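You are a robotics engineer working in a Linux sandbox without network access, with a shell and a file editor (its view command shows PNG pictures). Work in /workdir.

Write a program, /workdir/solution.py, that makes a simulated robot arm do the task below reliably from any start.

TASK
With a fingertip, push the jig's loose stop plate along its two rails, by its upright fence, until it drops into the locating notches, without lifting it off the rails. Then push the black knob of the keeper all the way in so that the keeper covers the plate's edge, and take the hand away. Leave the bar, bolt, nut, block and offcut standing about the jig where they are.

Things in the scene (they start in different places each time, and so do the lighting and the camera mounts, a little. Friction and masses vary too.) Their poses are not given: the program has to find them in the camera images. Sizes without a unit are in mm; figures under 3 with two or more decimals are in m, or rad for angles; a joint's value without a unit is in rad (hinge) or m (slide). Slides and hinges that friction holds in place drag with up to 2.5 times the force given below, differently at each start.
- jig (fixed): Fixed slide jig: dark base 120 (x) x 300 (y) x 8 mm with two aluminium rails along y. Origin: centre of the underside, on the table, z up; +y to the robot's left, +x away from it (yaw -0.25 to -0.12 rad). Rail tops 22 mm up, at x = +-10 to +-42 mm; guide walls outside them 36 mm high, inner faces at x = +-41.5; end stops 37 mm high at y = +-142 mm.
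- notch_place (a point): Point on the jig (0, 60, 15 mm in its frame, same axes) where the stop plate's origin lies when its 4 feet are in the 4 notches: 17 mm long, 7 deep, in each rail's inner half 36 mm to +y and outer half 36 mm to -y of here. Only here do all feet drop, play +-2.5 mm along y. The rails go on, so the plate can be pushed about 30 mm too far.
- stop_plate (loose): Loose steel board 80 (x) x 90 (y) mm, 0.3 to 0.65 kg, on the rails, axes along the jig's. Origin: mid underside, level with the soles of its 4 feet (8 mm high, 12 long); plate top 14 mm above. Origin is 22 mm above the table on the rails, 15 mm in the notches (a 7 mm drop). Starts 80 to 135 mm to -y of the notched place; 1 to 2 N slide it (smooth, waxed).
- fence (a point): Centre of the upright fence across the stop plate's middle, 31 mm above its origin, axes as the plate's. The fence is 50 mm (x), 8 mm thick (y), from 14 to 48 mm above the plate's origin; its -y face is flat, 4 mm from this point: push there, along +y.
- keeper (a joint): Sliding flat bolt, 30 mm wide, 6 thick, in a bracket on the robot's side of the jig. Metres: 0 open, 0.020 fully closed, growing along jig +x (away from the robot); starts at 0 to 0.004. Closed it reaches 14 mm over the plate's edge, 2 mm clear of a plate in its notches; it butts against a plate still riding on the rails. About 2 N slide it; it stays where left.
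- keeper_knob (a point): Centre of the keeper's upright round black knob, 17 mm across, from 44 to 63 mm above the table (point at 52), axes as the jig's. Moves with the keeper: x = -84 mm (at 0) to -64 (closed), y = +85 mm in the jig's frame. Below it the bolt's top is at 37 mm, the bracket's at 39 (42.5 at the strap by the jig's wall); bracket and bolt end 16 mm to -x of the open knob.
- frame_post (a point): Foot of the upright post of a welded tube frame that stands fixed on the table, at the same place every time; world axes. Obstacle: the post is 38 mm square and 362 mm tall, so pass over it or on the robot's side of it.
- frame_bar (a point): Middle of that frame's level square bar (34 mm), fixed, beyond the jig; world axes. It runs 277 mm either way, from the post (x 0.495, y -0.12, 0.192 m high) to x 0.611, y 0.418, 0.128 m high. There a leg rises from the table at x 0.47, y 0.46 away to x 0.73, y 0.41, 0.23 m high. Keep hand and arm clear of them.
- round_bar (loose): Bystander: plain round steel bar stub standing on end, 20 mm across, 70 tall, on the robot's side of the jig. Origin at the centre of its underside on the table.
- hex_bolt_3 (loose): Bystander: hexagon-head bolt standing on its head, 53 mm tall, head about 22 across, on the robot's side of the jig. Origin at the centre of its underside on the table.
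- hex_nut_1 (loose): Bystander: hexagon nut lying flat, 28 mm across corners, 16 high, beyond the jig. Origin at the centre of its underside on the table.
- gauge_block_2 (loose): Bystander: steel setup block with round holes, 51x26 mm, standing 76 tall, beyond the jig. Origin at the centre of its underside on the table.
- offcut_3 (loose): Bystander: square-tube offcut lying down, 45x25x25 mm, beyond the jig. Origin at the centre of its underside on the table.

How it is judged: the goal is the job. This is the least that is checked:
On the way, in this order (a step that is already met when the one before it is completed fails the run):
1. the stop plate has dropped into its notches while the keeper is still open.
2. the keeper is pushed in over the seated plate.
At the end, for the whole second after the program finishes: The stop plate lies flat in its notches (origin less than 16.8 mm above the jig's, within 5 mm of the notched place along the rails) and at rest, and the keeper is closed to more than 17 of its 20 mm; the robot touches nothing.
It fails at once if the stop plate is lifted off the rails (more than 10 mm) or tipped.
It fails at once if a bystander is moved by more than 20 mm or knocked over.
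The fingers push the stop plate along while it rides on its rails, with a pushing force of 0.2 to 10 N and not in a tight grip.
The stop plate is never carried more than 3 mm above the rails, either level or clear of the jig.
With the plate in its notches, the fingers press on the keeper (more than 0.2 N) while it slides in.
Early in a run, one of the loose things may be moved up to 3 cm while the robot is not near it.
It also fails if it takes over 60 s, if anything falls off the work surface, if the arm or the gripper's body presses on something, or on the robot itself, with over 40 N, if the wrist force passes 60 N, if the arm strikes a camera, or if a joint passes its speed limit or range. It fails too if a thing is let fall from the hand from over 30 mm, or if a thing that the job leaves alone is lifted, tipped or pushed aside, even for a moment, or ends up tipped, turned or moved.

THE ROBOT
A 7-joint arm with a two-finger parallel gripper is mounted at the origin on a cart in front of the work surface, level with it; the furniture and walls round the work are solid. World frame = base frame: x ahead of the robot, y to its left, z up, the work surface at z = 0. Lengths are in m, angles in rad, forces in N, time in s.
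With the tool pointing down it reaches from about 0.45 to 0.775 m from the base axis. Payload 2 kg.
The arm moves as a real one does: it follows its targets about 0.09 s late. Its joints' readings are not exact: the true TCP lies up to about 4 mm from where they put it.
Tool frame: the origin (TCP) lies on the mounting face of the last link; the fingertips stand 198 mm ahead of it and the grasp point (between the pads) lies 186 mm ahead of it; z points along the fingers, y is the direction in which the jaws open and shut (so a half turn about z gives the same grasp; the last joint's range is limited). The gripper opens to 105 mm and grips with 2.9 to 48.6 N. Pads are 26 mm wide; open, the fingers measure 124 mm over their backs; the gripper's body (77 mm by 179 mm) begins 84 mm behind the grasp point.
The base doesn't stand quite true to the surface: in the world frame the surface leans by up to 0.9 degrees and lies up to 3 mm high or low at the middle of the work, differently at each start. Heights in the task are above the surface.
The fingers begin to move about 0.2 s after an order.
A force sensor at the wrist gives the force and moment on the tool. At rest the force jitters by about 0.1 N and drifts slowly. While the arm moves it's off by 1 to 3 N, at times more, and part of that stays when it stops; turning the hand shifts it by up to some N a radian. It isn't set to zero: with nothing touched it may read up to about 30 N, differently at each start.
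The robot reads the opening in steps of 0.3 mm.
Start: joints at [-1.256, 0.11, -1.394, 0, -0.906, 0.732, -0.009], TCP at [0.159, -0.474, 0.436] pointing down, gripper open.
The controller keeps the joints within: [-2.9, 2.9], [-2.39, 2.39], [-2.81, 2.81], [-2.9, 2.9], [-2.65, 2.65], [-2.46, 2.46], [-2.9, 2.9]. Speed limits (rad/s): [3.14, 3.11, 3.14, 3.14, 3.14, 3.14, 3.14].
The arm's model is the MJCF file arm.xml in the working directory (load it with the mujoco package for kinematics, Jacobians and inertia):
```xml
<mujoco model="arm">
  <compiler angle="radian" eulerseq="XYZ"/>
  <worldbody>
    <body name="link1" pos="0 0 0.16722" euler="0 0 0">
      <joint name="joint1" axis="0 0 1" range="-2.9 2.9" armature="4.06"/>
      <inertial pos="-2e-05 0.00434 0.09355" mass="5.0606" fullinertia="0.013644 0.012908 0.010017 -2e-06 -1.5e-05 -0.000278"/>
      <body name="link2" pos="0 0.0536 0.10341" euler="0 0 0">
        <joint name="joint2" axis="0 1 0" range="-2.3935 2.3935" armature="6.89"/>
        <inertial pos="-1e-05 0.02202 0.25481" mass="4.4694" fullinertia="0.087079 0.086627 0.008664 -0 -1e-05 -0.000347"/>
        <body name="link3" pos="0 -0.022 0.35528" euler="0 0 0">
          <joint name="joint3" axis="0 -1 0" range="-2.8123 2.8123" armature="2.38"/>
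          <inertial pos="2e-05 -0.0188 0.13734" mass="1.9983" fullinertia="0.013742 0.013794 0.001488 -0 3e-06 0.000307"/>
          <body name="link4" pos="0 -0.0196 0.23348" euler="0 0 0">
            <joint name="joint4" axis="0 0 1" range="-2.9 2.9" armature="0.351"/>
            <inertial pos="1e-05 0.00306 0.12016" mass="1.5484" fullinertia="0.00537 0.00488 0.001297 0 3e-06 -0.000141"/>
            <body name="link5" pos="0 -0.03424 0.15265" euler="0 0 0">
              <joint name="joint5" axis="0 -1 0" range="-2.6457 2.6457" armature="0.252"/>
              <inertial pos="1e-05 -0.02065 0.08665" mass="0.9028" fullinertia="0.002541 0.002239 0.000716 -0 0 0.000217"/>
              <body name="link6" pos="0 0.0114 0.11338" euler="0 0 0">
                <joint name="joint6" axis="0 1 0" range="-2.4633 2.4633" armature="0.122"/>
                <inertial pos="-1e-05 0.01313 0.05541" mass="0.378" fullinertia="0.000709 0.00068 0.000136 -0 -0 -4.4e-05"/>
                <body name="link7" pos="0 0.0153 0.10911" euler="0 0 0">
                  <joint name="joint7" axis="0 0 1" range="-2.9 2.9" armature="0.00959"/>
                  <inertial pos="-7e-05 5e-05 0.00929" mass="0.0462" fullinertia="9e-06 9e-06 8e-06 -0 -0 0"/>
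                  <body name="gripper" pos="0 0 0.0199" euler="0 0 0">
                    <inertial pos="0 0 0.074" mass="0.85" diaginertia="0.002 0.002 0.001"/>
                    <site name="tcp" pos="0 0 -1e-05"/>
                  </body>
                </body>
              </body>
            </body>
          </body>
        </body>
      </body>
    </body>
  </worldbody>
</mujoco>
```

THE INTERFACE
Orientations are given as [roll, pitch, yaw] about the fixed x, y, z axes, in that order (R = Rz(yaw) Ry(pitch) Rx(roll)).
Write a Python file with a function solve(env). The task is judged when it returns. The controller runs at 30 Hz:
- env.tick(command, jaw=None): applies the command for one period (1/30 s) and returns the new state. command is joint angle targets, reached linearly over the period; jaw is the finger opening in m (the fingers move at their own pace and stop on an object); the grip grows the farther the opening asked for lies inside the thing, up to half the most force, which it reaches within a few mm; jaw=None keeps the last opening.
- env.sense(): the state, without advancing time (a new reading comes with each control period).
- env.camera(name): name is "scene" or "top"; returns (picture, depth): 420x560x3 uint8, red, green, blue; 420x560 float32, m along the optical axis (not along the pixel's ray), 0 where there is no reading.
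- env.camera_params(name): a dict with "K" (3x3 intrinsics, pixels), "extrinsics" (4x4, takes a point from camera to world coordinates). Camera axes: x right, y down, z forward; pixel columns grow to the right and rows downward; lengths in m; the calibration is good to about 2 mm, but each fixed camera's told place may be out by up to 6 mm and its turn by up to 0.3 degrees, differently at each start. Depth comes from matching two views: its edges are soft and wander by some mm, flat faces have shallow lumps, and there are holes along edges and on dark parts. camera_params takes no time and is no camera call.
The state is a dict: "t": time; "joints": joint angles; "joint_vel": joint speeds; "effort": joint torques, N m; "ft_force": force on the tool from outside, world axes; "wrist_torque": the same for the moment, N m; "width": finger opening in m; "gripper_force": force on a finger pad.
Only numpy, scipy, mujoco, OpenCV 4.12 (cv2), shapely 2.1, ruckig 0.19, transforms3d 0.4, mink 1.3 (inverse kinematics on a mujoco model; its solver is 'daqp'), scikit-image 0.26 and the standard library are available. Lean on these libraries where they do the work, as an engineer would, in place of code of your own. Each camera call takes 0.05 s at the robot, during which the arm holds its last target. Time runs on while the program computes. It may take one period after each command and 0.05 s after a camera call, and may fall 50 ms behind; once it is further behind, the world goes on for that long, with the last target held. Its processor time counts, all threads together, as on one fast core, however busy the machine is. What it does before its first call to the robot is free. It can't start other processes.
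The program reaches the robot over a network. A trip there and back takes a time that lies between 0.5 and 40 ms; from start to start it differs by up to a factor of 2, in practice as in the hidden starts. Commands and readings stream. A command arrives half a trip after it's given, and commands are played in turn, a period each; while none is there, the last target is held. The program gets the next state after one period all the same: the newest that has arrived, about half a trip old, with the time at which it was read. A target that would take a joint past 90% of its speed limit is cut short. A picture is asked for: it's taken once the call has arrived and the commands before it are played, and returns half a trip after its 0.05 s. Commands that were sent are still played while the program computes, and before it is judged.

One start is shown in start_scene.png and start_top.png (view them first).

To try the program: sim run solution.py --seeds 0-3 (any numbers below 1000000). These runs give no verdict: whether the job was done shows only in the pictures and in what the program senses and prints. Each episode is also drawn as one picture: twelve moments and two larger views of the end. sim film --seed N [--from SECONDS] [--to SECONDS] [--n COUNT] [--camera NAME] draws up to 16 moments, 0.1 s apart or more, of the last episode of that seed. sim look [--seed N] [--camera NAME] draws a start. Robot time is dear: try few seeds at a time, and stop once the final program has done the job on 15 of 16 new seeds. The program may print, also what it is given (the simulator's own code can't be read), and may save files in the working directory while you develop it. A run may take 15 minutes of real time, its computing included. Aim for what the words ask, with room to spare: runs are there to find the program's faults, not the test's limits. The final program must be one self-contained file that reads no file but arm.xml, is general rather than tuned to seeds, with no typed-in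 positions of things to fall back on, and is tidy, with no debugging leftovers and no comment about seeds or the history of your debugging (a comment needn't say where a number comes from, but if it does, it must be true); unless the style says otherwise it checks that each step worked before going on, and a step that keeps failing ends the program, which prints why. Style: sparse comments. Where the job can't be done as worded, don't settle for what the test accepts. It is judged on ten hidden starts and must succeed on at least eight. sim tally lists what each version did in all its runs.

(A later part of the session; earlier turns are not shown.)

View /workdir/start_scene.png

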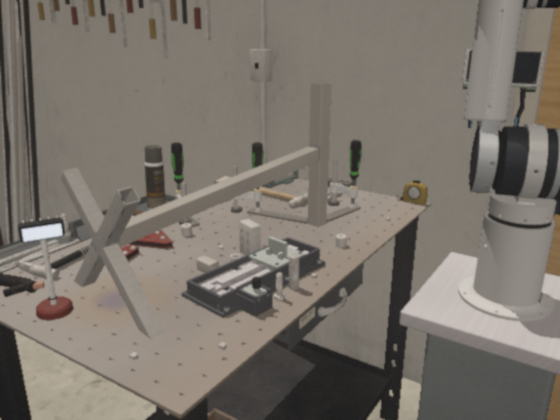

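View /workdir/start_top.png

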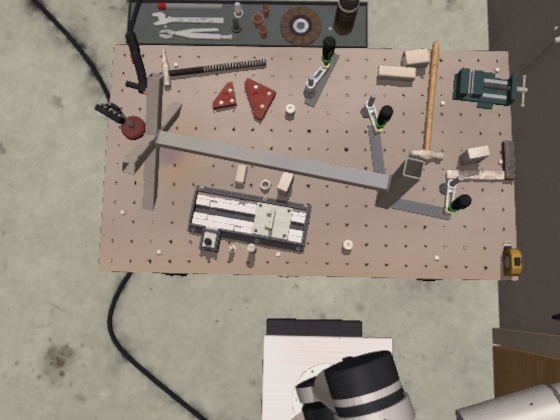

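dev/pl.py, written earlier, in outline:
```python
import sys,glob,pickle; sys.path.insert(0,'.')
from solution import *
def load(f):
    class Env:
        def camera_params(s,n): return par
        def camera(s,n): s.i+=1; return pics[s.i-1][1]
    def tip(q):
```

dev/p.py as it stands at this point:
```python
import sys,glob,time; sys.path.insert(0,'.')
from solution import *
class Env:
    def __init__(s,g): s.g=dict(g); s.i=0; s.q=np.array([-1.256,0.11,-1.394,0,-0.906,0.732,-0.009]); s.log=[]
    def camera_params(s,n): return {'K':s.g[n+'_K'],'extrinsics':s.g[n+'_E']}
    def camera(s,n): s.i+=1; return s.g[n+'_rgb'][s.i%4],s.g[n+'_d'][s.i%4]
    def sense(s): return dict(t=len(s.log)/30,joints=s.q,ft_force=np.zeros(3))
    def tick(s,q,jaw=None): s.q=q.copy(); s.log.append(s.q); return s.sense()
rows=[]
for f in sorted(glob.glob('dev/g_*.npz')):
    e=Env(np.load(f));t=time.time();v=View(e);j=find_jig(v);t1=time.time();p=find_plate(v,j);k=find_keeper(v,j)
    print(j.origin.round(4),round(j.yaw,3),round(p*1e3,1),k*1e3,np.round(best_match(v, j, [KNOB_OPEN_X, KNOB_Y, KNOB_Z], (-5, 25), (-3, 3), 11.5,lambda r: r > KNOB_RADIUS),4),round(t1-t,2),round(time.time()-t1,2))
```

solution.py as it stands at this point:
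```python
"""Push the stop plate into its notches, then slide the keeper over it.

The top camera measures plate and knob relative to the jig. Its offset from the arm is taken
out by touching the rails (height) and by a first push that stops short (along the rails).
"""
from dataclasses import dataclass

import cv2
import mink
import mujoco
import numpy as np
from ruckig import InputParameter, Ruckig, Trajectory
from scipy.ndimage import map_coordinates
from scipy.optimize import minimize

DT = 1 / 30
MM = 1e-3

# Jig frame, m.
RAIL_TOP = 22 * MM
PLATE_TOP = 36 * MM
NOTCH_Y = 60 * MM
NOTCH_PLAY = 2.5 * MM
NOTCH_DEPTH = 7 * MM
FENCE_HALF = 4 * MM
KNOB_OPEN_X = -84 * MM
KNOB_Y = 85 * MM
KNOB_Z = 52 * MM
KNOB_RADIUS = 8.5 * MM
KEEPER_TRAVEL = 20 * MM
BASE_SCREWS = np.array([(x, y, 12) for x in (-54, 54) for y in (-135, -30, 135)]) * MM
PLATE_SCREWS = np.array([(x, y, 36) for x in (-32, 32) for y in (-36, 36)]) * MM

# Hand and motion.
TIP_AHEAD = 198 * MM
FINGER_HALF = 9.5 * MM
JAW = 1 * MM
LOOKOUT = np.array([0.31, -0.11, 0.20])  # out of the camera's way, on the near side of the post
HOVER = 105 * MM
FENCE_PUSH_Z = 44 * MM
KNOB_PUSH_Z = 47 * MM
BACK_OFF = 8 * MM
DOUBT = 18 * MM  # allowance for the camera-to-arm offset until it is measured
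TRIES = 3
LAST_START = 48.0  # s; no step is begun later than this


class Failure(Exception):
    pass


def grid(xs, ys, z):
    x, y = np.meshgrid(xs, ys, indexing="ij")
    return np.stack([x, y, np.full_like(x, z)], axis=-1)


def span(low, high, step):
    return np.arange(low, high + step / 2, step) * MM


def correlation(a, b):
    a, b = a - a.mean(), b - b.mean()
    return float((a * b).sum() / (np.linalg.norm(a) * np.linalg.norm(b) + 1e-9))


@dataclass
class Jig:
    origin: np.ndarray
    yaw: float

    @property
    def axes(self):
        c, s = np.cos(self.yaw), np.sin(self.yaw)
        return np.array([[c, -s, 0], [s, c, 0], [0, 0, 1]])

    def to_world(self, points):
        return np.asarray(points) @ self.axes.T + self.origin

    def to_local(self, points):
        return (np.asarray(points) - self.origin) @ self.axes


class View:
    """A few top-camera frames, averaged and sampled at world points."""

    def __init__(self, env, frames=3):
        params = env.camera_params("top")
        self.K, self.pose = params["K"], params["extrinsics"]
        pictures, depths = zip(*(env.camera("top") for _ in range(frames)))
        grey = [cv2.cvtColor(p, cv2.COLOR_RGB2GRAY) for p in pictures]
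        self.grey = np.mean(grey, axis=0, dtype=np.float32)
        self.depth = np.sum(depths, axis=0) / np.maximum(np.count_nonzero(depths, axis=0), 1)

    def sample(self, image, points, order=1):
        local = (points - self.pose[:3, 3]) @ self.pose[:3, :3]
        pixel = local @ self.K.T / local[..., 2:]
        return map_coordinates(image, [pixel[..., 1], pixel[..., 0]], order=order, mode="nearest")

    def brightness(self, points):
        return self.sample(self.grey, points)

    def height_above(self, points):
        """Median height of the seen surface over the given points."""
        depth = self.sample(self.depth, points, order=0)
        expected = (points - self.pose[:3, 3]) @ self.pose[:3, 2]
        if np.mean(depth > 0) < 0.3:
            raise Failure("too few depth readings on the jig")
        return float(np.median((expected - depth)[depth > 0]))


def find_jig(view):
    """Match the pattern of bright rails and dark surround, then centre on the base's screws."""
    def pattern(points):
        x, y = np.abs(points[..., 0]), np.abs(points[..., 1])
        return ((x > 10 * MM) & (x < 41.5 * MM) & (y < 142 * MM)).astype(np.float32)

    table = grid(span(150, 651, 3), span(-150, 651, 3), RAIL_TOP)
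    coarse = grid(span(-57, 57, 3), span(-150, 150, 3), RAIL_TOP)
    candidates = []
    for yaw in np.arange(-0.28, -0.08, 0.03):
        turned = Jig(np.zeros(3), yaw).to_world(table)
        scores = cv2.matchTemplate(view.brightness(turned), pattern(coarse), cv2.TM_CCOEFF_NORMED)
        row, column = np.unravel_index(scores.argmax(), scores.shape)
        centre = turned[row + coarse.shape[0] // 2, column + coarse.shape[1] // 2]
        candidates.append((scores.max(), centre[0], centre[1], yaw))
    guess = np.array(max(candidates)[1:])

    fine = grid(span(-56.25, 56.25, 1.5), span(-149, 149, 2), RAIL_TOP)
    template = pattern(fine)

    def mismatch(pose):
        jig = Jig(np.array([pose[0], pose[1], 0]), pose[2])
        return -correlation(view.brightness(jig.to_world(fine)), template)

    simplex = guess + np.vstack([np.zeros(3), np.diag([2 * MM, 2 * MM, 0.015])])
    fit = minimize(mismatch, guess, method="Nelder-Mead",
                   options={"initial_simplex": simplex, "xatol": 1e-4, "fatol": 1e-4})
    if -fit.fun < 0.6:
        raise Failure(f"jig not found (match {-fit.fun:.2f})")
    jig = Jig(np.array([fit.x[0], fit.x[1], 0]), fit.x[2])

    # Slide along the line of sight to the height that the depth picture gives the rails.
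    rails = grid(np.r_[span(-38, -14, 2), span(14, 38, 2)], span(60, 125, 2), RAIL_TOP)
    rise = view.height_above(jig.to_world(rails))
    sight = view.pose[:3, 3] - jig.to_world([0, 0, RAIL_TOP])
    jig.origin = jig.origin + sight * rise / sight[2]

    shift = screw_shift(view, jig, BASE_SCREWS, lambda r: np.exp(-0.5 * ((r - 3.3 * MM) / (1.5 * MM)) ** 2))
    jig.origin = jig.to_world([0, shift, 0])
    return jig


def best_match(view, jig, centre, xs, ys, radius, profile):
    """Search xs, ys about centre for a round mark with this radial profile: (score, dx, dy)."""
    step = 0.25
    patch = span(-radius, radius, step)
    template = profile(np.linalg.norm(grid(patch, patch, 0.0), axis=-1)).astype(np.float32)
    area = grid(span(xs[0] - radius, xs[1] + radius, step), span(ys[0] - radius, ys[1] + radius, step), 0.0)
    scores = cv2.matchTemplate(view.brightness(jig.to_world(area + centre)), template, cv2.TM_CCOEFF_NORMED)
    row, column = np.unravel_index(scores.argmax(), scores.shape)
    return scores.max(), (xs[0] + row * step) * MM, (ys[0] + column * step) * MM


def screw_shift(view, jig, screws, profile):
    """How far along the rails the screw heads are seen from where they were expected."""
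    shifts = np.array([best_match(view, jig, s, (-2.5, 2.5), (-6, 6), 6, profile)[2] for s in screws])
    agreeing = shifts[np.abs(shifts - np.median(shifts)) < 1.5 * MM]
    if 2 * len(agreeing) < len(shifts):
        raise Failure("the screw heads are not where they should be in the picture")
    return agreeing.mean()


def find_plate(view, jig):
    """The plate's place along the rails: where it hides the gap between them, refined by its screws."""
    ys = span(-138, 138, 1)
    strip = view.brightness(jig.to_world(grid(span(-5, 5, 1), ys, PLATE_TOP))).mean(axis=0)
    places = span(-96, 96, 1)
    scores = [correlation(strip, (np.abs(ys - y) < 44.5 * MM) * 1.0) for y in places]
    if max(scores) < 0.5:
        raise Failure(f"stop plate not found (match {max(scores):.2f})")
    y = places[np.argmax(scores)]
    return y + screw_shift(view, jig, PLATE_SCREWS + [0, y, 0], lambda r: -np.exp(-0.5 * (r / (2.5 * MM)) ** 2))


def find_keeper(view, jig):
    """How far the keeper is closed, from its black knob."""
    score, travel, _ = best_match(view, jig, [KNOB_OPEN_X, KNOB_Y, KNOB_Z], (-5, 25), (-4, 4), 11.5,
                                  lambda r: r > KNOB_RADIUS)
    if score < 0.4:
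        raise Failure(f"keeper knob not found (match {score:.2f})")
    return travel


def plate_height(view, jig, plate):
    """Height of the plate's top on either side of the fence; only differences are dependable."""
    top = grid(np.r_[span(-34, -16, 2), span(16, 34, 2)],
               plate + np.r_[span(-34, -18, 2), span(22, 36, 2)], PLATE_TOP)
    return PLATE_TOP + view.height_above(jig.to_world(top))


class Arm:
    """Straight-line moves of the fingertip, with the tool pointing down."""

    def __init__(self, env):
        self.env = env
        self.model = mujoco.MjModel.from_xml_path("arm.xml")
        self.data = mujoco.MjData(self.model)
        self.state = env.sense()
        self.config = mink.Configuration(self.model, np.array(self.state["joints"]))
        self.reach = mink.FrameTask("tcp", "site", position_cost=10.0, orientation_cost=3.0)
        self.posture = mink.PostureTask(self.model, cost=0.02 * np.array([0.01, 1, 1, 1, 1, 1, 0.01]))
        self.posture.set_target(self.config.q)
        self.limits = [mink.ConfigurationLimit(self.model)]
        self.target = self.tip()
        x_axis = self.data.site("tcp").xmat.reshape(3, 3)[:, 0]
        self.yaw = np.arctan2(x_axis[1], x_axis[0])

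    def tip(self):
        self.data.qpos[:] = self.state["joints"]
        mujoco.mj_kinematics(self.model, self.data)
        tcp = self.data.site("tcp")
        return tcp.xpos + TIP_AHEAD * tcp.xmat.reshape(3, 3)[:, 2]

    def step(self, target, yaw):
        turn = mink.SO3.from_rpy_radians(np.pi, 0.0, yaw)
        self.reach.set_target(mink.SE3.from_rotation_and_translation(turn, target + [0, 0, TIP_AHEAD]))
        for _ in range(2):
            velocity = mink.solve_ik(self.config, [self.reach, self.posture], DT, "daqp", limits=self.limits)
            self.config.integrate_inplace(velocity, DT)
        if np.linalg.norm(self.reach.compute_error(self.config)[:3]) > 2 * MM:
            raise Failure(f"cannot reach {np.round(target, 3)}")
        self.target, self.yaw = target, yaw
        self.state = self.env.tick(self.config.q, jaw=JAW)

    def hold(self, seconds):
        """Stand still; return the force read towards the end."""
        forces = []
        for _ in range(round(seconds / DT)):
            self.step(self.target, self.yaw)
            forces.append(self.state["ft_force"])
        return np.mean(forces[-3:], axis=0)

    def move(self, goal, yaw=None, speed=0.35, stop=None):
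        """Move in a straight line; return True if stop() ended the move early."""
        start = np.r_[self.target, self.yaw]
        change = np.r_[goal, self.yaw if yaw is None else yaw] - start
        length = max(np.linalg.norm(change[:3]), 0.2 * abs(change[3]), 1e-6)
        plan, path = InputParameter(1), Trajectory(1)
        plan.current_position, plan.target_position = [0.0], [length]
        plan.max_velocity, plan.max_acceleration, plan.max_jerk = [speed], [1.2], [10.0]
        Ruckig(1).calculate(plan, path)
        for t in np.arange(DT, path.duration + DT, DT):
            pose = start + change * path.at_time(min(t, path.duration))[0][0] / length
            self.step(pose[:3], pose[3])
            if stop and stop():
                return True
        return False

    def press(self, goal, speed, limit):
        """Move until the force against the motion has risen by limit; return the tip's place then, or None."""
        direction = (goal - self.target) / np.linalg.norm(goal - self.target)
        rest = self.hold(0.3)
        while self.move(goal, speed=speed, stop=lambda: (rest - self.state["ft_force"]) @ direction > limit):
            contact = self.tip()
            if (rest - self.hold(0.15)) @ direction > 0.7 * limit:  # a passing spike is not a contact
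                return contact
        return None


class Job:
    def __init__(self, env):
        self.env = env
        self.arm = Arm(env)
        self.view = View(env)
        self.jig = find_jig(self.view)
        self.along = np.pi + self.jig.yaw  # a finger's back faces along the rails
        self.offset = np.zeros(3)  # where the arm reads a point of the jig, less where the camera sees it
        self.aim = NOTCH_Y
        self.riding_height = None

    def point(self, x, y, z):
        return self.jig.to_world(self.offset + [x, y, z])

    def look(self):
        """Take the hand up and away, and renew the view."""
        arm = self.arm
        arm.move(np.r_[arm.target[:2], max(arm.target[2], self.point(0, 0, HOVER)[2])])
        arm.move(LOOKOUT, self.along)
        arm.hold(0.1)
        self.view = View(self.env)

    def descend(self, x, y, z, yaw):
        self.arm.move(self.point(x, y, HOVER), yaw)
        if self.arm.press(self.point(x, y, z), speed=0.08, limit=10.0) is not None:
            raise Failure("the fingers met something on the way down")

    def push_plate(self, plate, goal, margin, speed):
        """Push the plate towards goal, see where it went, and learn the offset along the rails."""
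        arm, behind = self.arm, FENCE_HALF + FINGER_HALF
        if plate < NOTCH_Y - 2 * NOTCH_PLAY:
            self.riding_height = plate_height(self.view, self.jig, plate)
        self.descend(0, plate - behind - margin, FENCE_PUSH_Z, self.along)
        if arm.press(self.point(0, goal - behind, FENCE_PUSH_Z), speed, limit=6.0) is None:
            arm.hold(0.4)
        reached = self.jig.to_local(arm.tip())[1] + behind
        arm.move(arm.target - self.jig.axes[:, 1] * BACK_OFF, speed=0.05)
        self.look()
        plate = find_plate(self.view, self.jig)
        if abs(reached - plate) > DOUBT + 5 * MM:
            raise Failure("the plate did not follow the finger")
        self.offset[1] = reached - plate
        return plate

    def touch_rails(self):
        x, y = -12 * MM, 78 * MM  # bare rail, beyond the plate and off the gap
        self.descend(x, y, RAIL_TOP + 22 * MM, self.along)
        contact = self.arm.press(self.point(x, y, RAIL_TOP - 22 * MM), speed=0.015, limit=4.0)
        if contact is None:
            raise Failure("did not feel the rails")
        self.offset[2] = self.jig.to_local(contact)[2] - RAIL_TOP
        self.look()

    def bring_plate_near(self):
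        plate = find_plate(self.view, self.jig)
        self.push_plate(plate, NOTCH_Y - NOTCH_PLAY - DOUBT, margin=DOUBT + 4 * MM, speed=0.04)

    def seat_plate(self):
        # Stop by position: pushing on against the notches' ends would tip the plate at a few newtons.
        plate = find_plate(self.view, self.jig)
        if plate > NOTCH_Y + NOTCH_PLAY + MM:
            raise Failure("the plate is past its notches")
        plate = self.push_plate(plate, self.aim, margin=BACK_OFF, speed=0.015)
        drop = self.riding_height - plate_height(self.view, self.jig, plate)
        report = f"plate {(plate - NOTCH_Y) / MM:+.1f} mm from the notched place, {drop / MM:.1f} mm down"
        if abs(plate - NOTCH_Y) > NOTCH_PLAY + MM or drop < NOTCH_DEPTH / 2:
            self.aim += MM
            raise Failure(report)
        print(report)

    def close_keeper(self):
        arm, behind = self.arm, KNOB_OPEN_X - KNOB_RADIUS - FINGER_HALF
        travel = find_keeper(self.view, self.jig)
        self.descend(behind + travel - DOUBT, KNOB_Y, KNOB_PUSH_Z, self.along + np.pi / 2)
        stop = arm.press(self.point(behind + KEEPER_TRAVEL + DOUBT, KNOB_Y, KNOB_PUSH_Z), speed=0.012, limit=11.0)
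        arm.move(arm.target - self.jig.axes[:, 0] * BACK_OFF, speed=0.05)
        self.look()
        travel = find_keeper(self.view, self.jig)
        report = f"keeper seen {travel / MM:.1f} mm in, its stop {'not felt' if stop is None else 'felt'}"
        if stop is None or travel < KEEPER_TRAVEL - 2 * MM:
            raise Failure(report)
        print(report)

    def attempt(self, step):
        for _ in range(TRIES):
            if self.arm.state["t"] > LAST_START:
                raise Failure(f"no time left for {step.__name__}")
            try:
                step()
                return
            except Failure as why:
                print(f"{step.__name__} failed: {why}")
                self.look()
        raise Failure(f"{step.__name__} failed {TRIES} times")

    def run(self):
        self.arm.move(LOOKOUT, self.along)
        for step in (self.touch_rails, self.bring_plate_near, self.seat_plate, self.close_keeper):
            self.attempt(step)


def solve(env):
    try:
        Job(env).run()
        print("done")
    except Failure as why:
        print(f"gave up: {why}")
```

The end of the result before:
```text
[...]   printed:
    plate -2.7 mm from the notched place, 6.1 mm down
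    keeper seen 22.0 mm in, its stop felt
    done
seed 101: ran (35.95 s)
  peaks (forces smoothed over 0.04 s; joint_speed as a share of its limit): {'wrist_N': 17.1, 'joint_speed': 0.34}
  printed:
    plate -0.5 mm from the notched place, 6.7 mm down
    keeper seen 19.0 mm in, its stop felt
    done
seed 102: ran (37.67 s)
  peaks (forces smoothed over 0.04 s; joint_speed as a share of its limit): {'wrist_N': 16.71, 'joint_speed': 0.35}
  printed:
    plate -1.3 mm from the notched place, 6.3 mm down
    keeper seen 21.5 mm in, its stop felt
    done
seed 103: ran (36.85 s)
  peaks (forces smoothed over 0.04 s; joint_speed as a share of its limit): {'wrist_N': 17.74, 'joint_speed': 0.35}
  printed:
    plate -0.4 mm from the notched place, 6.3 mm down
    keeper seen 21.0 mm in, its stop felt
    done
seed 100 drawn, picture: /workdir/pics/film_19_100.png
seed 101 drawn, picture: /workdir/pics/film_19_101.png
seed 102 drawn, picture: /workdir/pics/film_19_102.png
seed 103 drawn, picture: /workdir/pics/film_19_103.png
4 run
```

```bash
cd /workdir; cat solution.py dev/wrap.txt > dev/t.py; sim run dev/t.py --seeds 100; python3 dev/pl.py; cat > dev/e.py <<'E'
import sys; sys.path.insert(0,'dev')
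from pl import *
for f in sorted(glob.glob('dev/l_*')):
    j,V,t,C,M,F,log,pics=load(f)
    print('base',[round(float(best_match(V[0],j,s,(-2.5,2.5),(-6,6),6,lambda r: np.exp(-0.5 * ((r - 3.3 * MM) / (1.5 * MM)) ** 2))[2]*1e3),1) for s in BASE_SCREWS])
    for k,z in ((2,0),(3,-.007)):
        v=V[k];p=find_plate(v,j);i0,i1=pics[3*k-3][0],pics[3*k][0];low=M[i0:i1,2]<60
        print('  ',round(p*1e3,1),'tip max',M[i0:i1,1][low].max().round(1),[np.round(np.array(best_match(v,j,s+[0,p,z],(-2.5,2.5),(-6,6),6,lambda r: -np.exp(-0.5 * (r / (2.5 * MM)) ** 2)))*[1,1e3,1e3],1).tolist() for s in PLATE_SCREWS])
E
python3 dev/e.py
```

View /workdir/dev/a.png

```text
seed 100: ran (38.64 s)
  peaks (forces smoothed over 0.04 s; joint_speed as a share of its limit): {'wrist_N': 17.01, 'joint_speed': 0.34}
  printed:
    plate -2.7 mm from the notched place, 6.1 mm down
    keeper seen 22.0 mm in, its stop felt
    done
    /workdir/dev/l_1799224202902350627.pkl
seed 100 drawn, picture: /workdir/pics/film_20_100.png
1 run
base [0.8, -0.2, -1.0, 0.5, 0.0, -0.8]
   45.5 tip max 28.9 [[1.0, 0.8, 0.0], [1.0, 0.8, -0.2], [1.0, 0.2, 0.5], [1.0, 0.5, -0.2]]
   59.2 tip max 43.4 [[1.0, 0.8, 0.2], [1.0, -1.2, 0.0], [1.0, 0.0, 2.0], [1.0, -2.0, 1.2]]
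base [0.0, -0.2, 0.2, -0.2, 0.2, 0.0]
   45.6 tip max 26.4 [[1.0, 0.0, -0.2], [1.0, 0.0, 0.2], [1.0, 0.0, 0.0], [1.0, 0.0, -0.2]]
   58.9 tip max 40.9 [[1.0, -0.2, 1.2], [1.0, -0.2, 1.0], [0.9, -0.2, 0.8], [0.9, 0.0, 1.0]]
base [-0.8, 0.0, 0.5, -6.0, 0.0, 0.2]
   38.2 tip max 26.4 [[1.0, -1.0, 0.0], [1.0, -1.5, -0.2], [1.0, -1.2, 0.0], [1.0, -1.2, 0.2]]
   59.3 tip max 48.3 [[0.9, -2.0, 0.8], [1.0, -1.8, 0.8], [1.0, -1.0, 1.0], [0.9, -1.8, 1.0]]
base [0.0, 0.0, 0.5, -0.2, 0.0, -0.2]
   42.6 tip max 26.4 [[1.0, 0.2, 0.5], [1.0, 0.5, 0.5], [0.9, 0.0, -0.5], [0.9, 0.8, -0.2]]
   59.2 tip max 44.0 [[1.0, -0.8, 2.3], [1.0, 1.5, 1.8], [0.9, -0.8, 0.0], [1.0, 1.2, 0.0]]
base [-0.2, -0.2, 0.2, 0.0, 0.0, -0.2]
   49.7 tip max 26.5 [[1.0, -0.2, -0.2], [1.0, 0.0, 0.2], [1.0, 0.0, 0.5], [1.0, 0.0, -0.2]]
   59.4 tip max 37.1 [[1.0, -0.5, 1.2], [1.0, -0.2, 1.5], [0.9, -0.2, 1.0], [1.0, 0.0, 0.8]]
base [0.8, 0.5, -0.5, 0.2, 0.0, -1.0]
   32.9 tip max 26.4 [[1.0, 0.5, 0.2], [0.9, 0.2, -0.2], [1.0, -0.2, 0.2], [0.9, 0.0, -0.5]]
   57.2 tip max 52.6 [[0.9, 1.0, 0.0], [1.0, -1.8, 0.2], [0.9, 0.5, 3.0], [1.0, -2.5, 2.5]]
```

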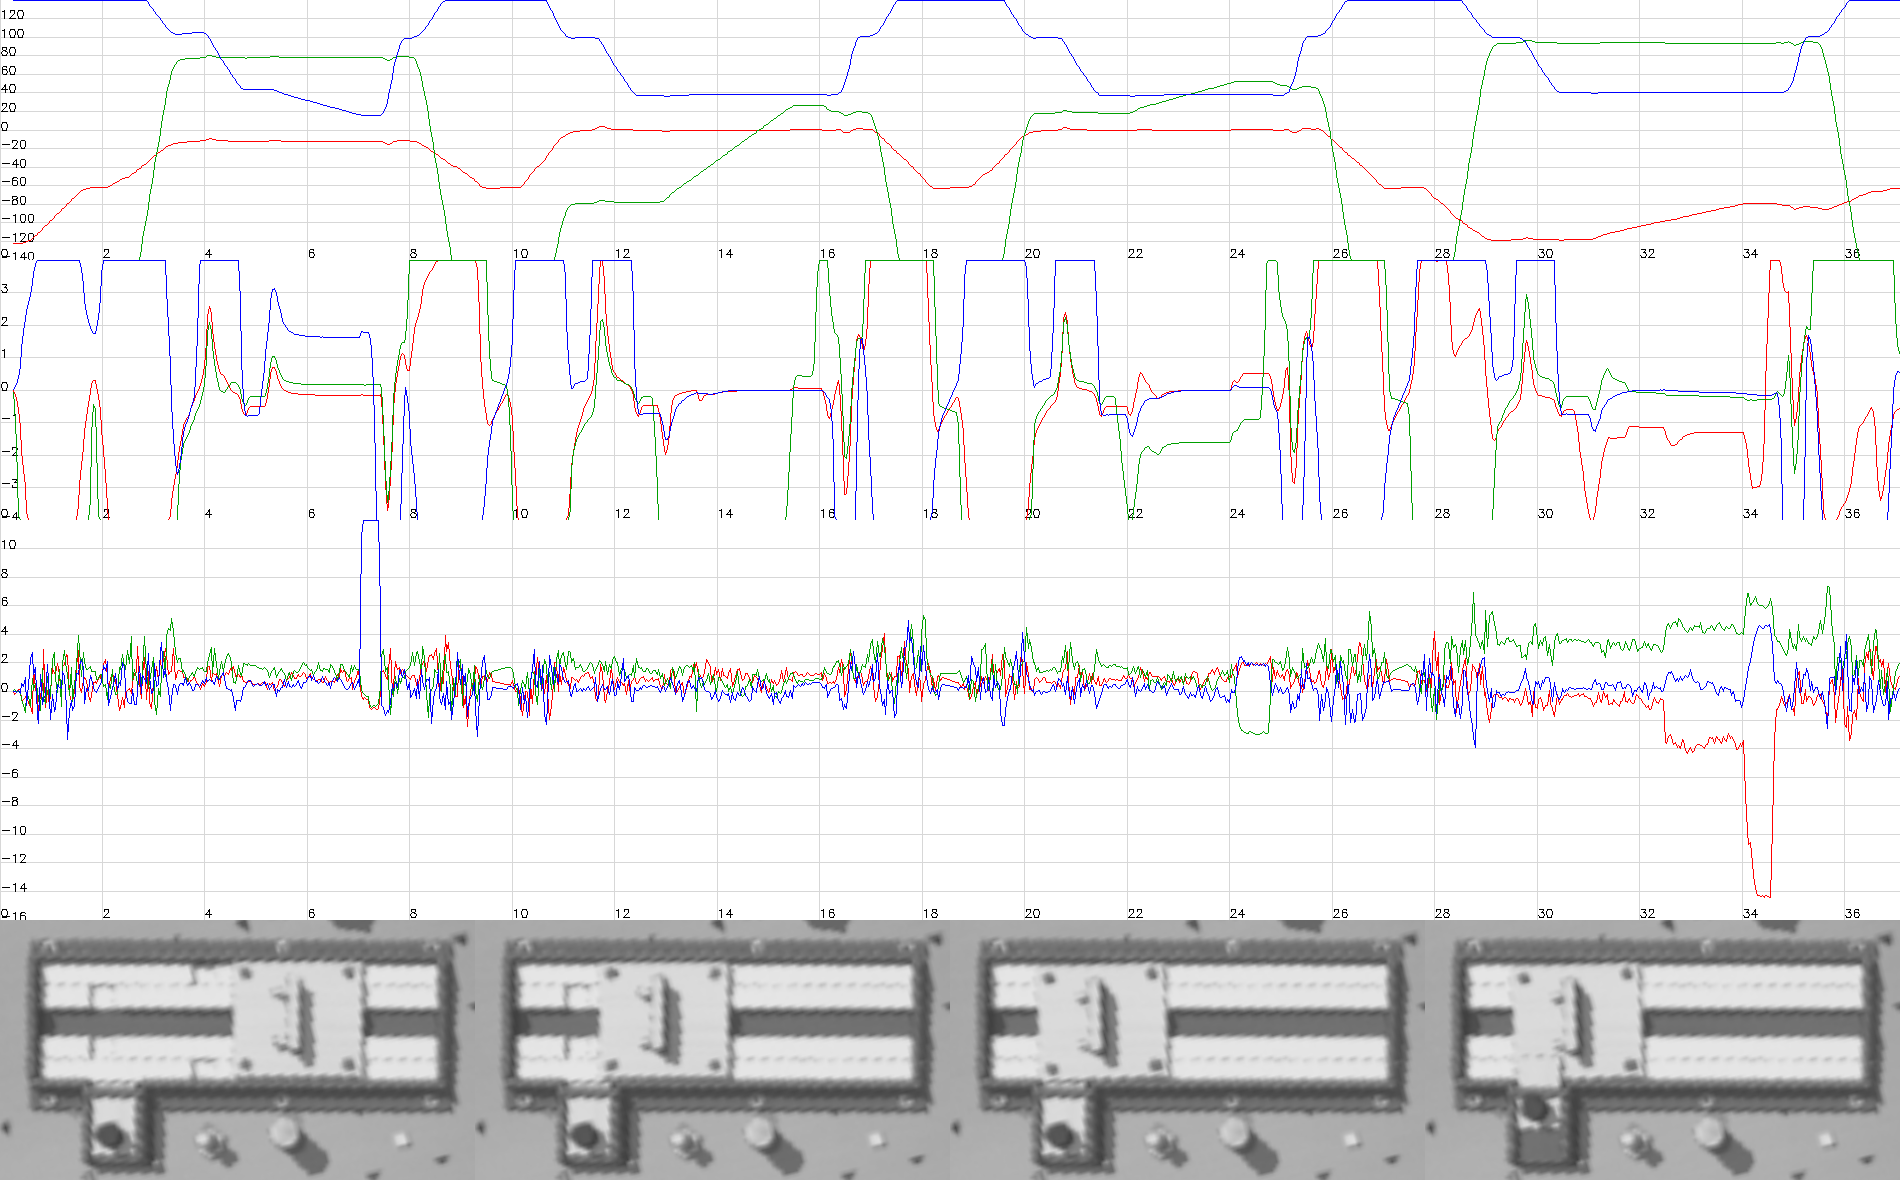

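```bash
cd /workdir; cat > dev/f.py <<'E'
import sys; sys.path.insert(0,'dev')
from pl import *
for f in sorted(glob.glob('dev/l_*')):
    j,V,t,C,M,F,log,pics=load(f)
    def q(v):
        p=find_plate(v,j);return np.array([v.height_above(j.to_world(grid(sx*span(8,34,2),p+sy*span(16,36,2),PLATE_TOP))) for sy in(1,-1) for sx in (-1,1)])*1e3
    print('drop FL FR RL RR',(q(V[2])-q(V[3])).round(1),'riding',(q(V[1])-q(V[2])).round(1))
    i0,i1=pics[6][0],pics[9][0];i=i0+np.argmax(np.where(M[i0:i1,2]<60,C[i0:i1,1],-1e3));F0=F[i0+65:i0+72].mean(0)
    print('  y',M[i-10:i+10:2,1].round(1),'\n  Fy',(F-F0)[i-10:i+10:2,1].round(1),'\n  Fz',(F-F0)[i-10:i+10:2,2].round(1))
E
python3 dev/f.py; sim film --seed 100 --from 24.6 --to 26.2 --n 4 --camera scene
```

```text
drop FL FR RL RR [4.9 7.  6.2 3.7] riding [-1.5 -4.2 -6.8  2.1]
  y [42.9 43.4 43.4 43.4 43.4 43.4 43.4 43.4 43.4 43.4] 
  Fy [-1.8 -1.5 -1.4 -1.3 -1.3 -1.3 -1.4 -1.2 -1.3 -1.1] 
  Fz [0.2 0.5 0.1 0.2 0.2 0.2 0.2 0.  0.1 0. ]
drop FL FR RL RR [5.5 8.9 7.6 5.7] riding [ 1.5 -3.7  5.1  4.8]
  y [39.8 40.6 40.9 40.9 40.9 40.9 40.9 40.9 40.9 40.9] 
  Fy [-0.8 -1.1 -0.8 -0.8 -0.7 -0.7 -1.  -0.7 -0.8 -0.8] 
  Fz [0.7 0.7 0.4 0.4 0.6 0.4 0.5 0.4 0.4 0.5]
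drop FL FR RL RR [7.1 6.8 8.2 7.4] riding [-4.8 -2.7 -1.3 -0.4]
  y [46.6 47.4 48.1 48.3 48.3 48.3 48.3 48.3 48.3 48.3] 
  Fy [-1.2 -1.2 -1.2 -1.3 -1.2 -1.1 -1.2 -1.2 -1.2 -1. ] 
  Fz [0.9 0.8 0.9 0.9 0.8 0.8 0.7 0.7 0.8 0.8]
drop FL FR RL RR [5.8 8.1 5.2 6.4] riding [ 2.2 -1.9 -0.4 -3.1]
  y [42.3 43.1 43.8 44.  44.  44.  44.  44.  44.  44. ] 
  Fy [ 0.1 -0.4 -0.1 -0.5 -0.5 -0.6 -0.6 -0.5 -0.5 -0.6] 
  Fz [-0.6  0.1  0.1  0.5  0.2  0.1  0.2  0.3  0.2  0.1]
drop FL FR RL RR [7.4 6.8 4.9 7.1] riding [-1.5 -2.4 -1.8  1. ]
  y [36.9 37.1 37.1 37.  37.  37.  37.  37.  37.  35.6] 
  Fy [-1.7 -1.5 -1.6 -0.5 -0.7 -0.6 -0.3 -0.5 -0.8  1.6] 
  Fz [1.1 1.  0.9 0.2 0.2 0.2 0.2 0.3 0.5 0.6]
drop FL FR RL RR [9.  5.2 4.9 8.1] riding [ 0.9 -0.6  1.  -0.2]
  y [48.7 49.7 50.8 52.  52.3 52.5 52.6 52.6 52.6 52.6] 
  Fy [-0.9 -0.5 -0.1 -1.  -3.5 -4.8 -4.9 -5.  -4.9 -5.1] 
  Fz [-0.4 -0.7  0.1 -0.2  1.5  2.4  2.1  2.   2.   1.7]
picture: /workdir/pics/part_0_100.png
```

```bash
cd /workdir; python3 - <<'E'
s=open('solution.py').read()
def rep(a,b):
    global s
    assert a in s,a
    s=s.replace(a,b)
rep("""    shift = screw_shift(view, jig, BASE_SCREWS, lambda r: np.exp(-0.5 * ((r - 3.3 * MM) / (1.5 * MM)) ** 2))
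""","""    shift = screw_shift(view, jig, BASE_SCREWS, bright_ring, spread=1.5 * MM)
""")
rep("def find_jig(view):","""def bright_ring(r):
    return np.exp(-0.5 * ((r - 3.3 * MM) / (1.5 * MM)) ** 2)


def dark_dot(r):
    return -np.exp(-0.5 * (r / (2.5 * MM)) ** 2)


def find_jig(view):""")
rep("screws, profile):","screws, profile, spread):")
rep("(-2.5, 2.5), (-6, 6)","(-3.5, 3.5), (-6, 6)")
rep("np.median(shifts)) < 1.5 * MM]","np.median(shifts)) < spread]")
rep("def find_plate(view, jig):","def find_plate(view, jig, top=PLATE_TOP):")
rep("ys, PLATE_TOP)))","ys, top)))")
rep("(x, y, 36) for","(x, y, 0) for")
rep("""    return y + screw_shift(view, jig, PLATE_SCREWS + [0, y, 0], lambda r: -np.exp(-0.5 * (r / (2.5 * MM)) ** 2))""",
"""    # The plate can sit askew by a couple of degrees between the guide walls.
    return y + screw_shift(view, jig, PLATE_SCREWS + [0, y, top], dark_dot, spread=3 * MM)""")
rep("""        drop = self.riding_height - plate_height(self.view, self.jig, plate)
""","""        drop = self.riding_height - plate_height(self.view, self.jig, plate)
        plate = find_plate(self.view, self.jig, PLATE_TOP - drop)
""")
rep("""            self.aim += MM
""","""            self.aim += MM
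""")
rep("travel < KEEPER_TRAVEL - 2 * MM","travel < KEEPER_TRAVEL - 2.5 * MM")
rep('''"""Search xs, ys about centre for a round mark with this radial profile: (score, dx, dy)."""''','''"""Search xs, ys (mm) about centre for a round mark with this radial profile: (score, dx, dy)."""''')
rep("def span(low, high, step):\n",'def span(low, high, step):\n    """Evenly spaced values, given in mm and returned in m."""\n')
rep("        self.riding_height = None\n","        self.riding_height = plate_height(self.view, self.jig, find_plate(self.view, self.jig))\n")
open('solution.py','w').write(s)
E
python3 dev/p.py | cut -c1-45; python3 dev/f.py | grep drop; sim run solution.py --seeds 200-203
```

```text
[ 0.4441  0.2628 -0.0031] -0.126 -51.9 0.5 [8
[0.4466 0.1921 0.0056] -0.24 -36.9 0.5 [ 7.98
[ 0.4374  0.1791 -0.0044] -0.173 -51.7 -0.5 [
[0.4541 0.1872 0.0123] -0.251 -25.7 3.5 [ 0.8
[ 0.4539  0.213  -0.0024] -0.243 -54.5 2.0 [ 
[0.4542 0.2405 0.0022] -0.217 -54.6 4.0 [ 0.8
[0.4528 0.2507 0.0022] -0.219 -28.0 2.0 [ 0.8
[0.4499 0.1928 0.0011] -0.197 -40.9 0.25 [ 8.
[ 0.4647  0.1912 -0.0039] -0.148 -24.9 3.75 [
[ 0.4435  0.2574 -0.0028] -0.147 -54.0 2.75 [
drop FL FR RL RR [4.9 7.  6.2 3.7] riding [-1.5 -4.2 -6.8  2.1]
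drop FL FR RL RR [5.5 8.9 7.6 5.7] riding [ 1.5 -3.7  5.1  4.8]
drop FL FR RL RR [7.1 6.8 8.2 7.4] riding [-4.8 -2.7 -1.3 -0.4]
drop FL FR RL RR [5.9 8.1 5.3 6.4] riding [ 2.2 -1.9 -0.4 -3.1]
drop FL FR RL RR [7.4 6.8 4.9 7.1] riding [-1.5 -2.4 -1.8  1. ]
drop FL FR RL RR [9.2 5.4 4.7 8.1] riding [ 0.9 -0.6  1.  -0.2]
seed 200: ran (38.69 s)
  peaks (forces smoothed over 0.04 s; joint_speed as a share of its limit): {'wrist_N': 17.64, 'joint_speed': 0.35}
  printed:
    plate +0.0 mm from the notched place, 6.2 mm down
    keeper seen 20.0 mm in, its stop felt
    done
seed 201: ran (37.54 s)
  peaks (forces smoothed over 0.04 s; joint_speed as a share of its limit): {'wrist_N': 16.08, 'joint_speed': 0.34}
  printed:
    plate +0.0 mm from the notched place, 6.2 mm down
    keeper seen 20.5 mm in, its stop felt
    done
seed 202: ran (37.17 s, 0.07 s of it while the program computed)
  peaks (forces smoothed over 0.04 s; joint_speed as a share of its limit): {'wrist_N': 17.54, 'joint_speed': 0.35}
  printed:
    plate +0.0 mm from the notched place, 5.4 mm down
    keeper seen 19.8 mm in, its stop felt
    done
seed 203: ran (37.6 s, 0.09 s of it while the program computed)
  peaks (forces smoothed over 0.04 s; joint_speed as a share of its limit): {'wrist_N': 17.38, 'joint_speed': 0.34}
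  printed:
    plate -0.6 mm from the notched place, 6.7 mm down
    keeper seen 21.2 mm in, its stop felt
    done
seed 200 drawn, picture: /workdir/pics/film_24_200.png
seed 201 drawn, picture: /workdir/pics/film_24_201.png
seed 202 drawn, picture: /workdir/pics/film_24_202.png
seed 203 drawn, picture: /workdir/pics/film_24_203.png
4 run
```

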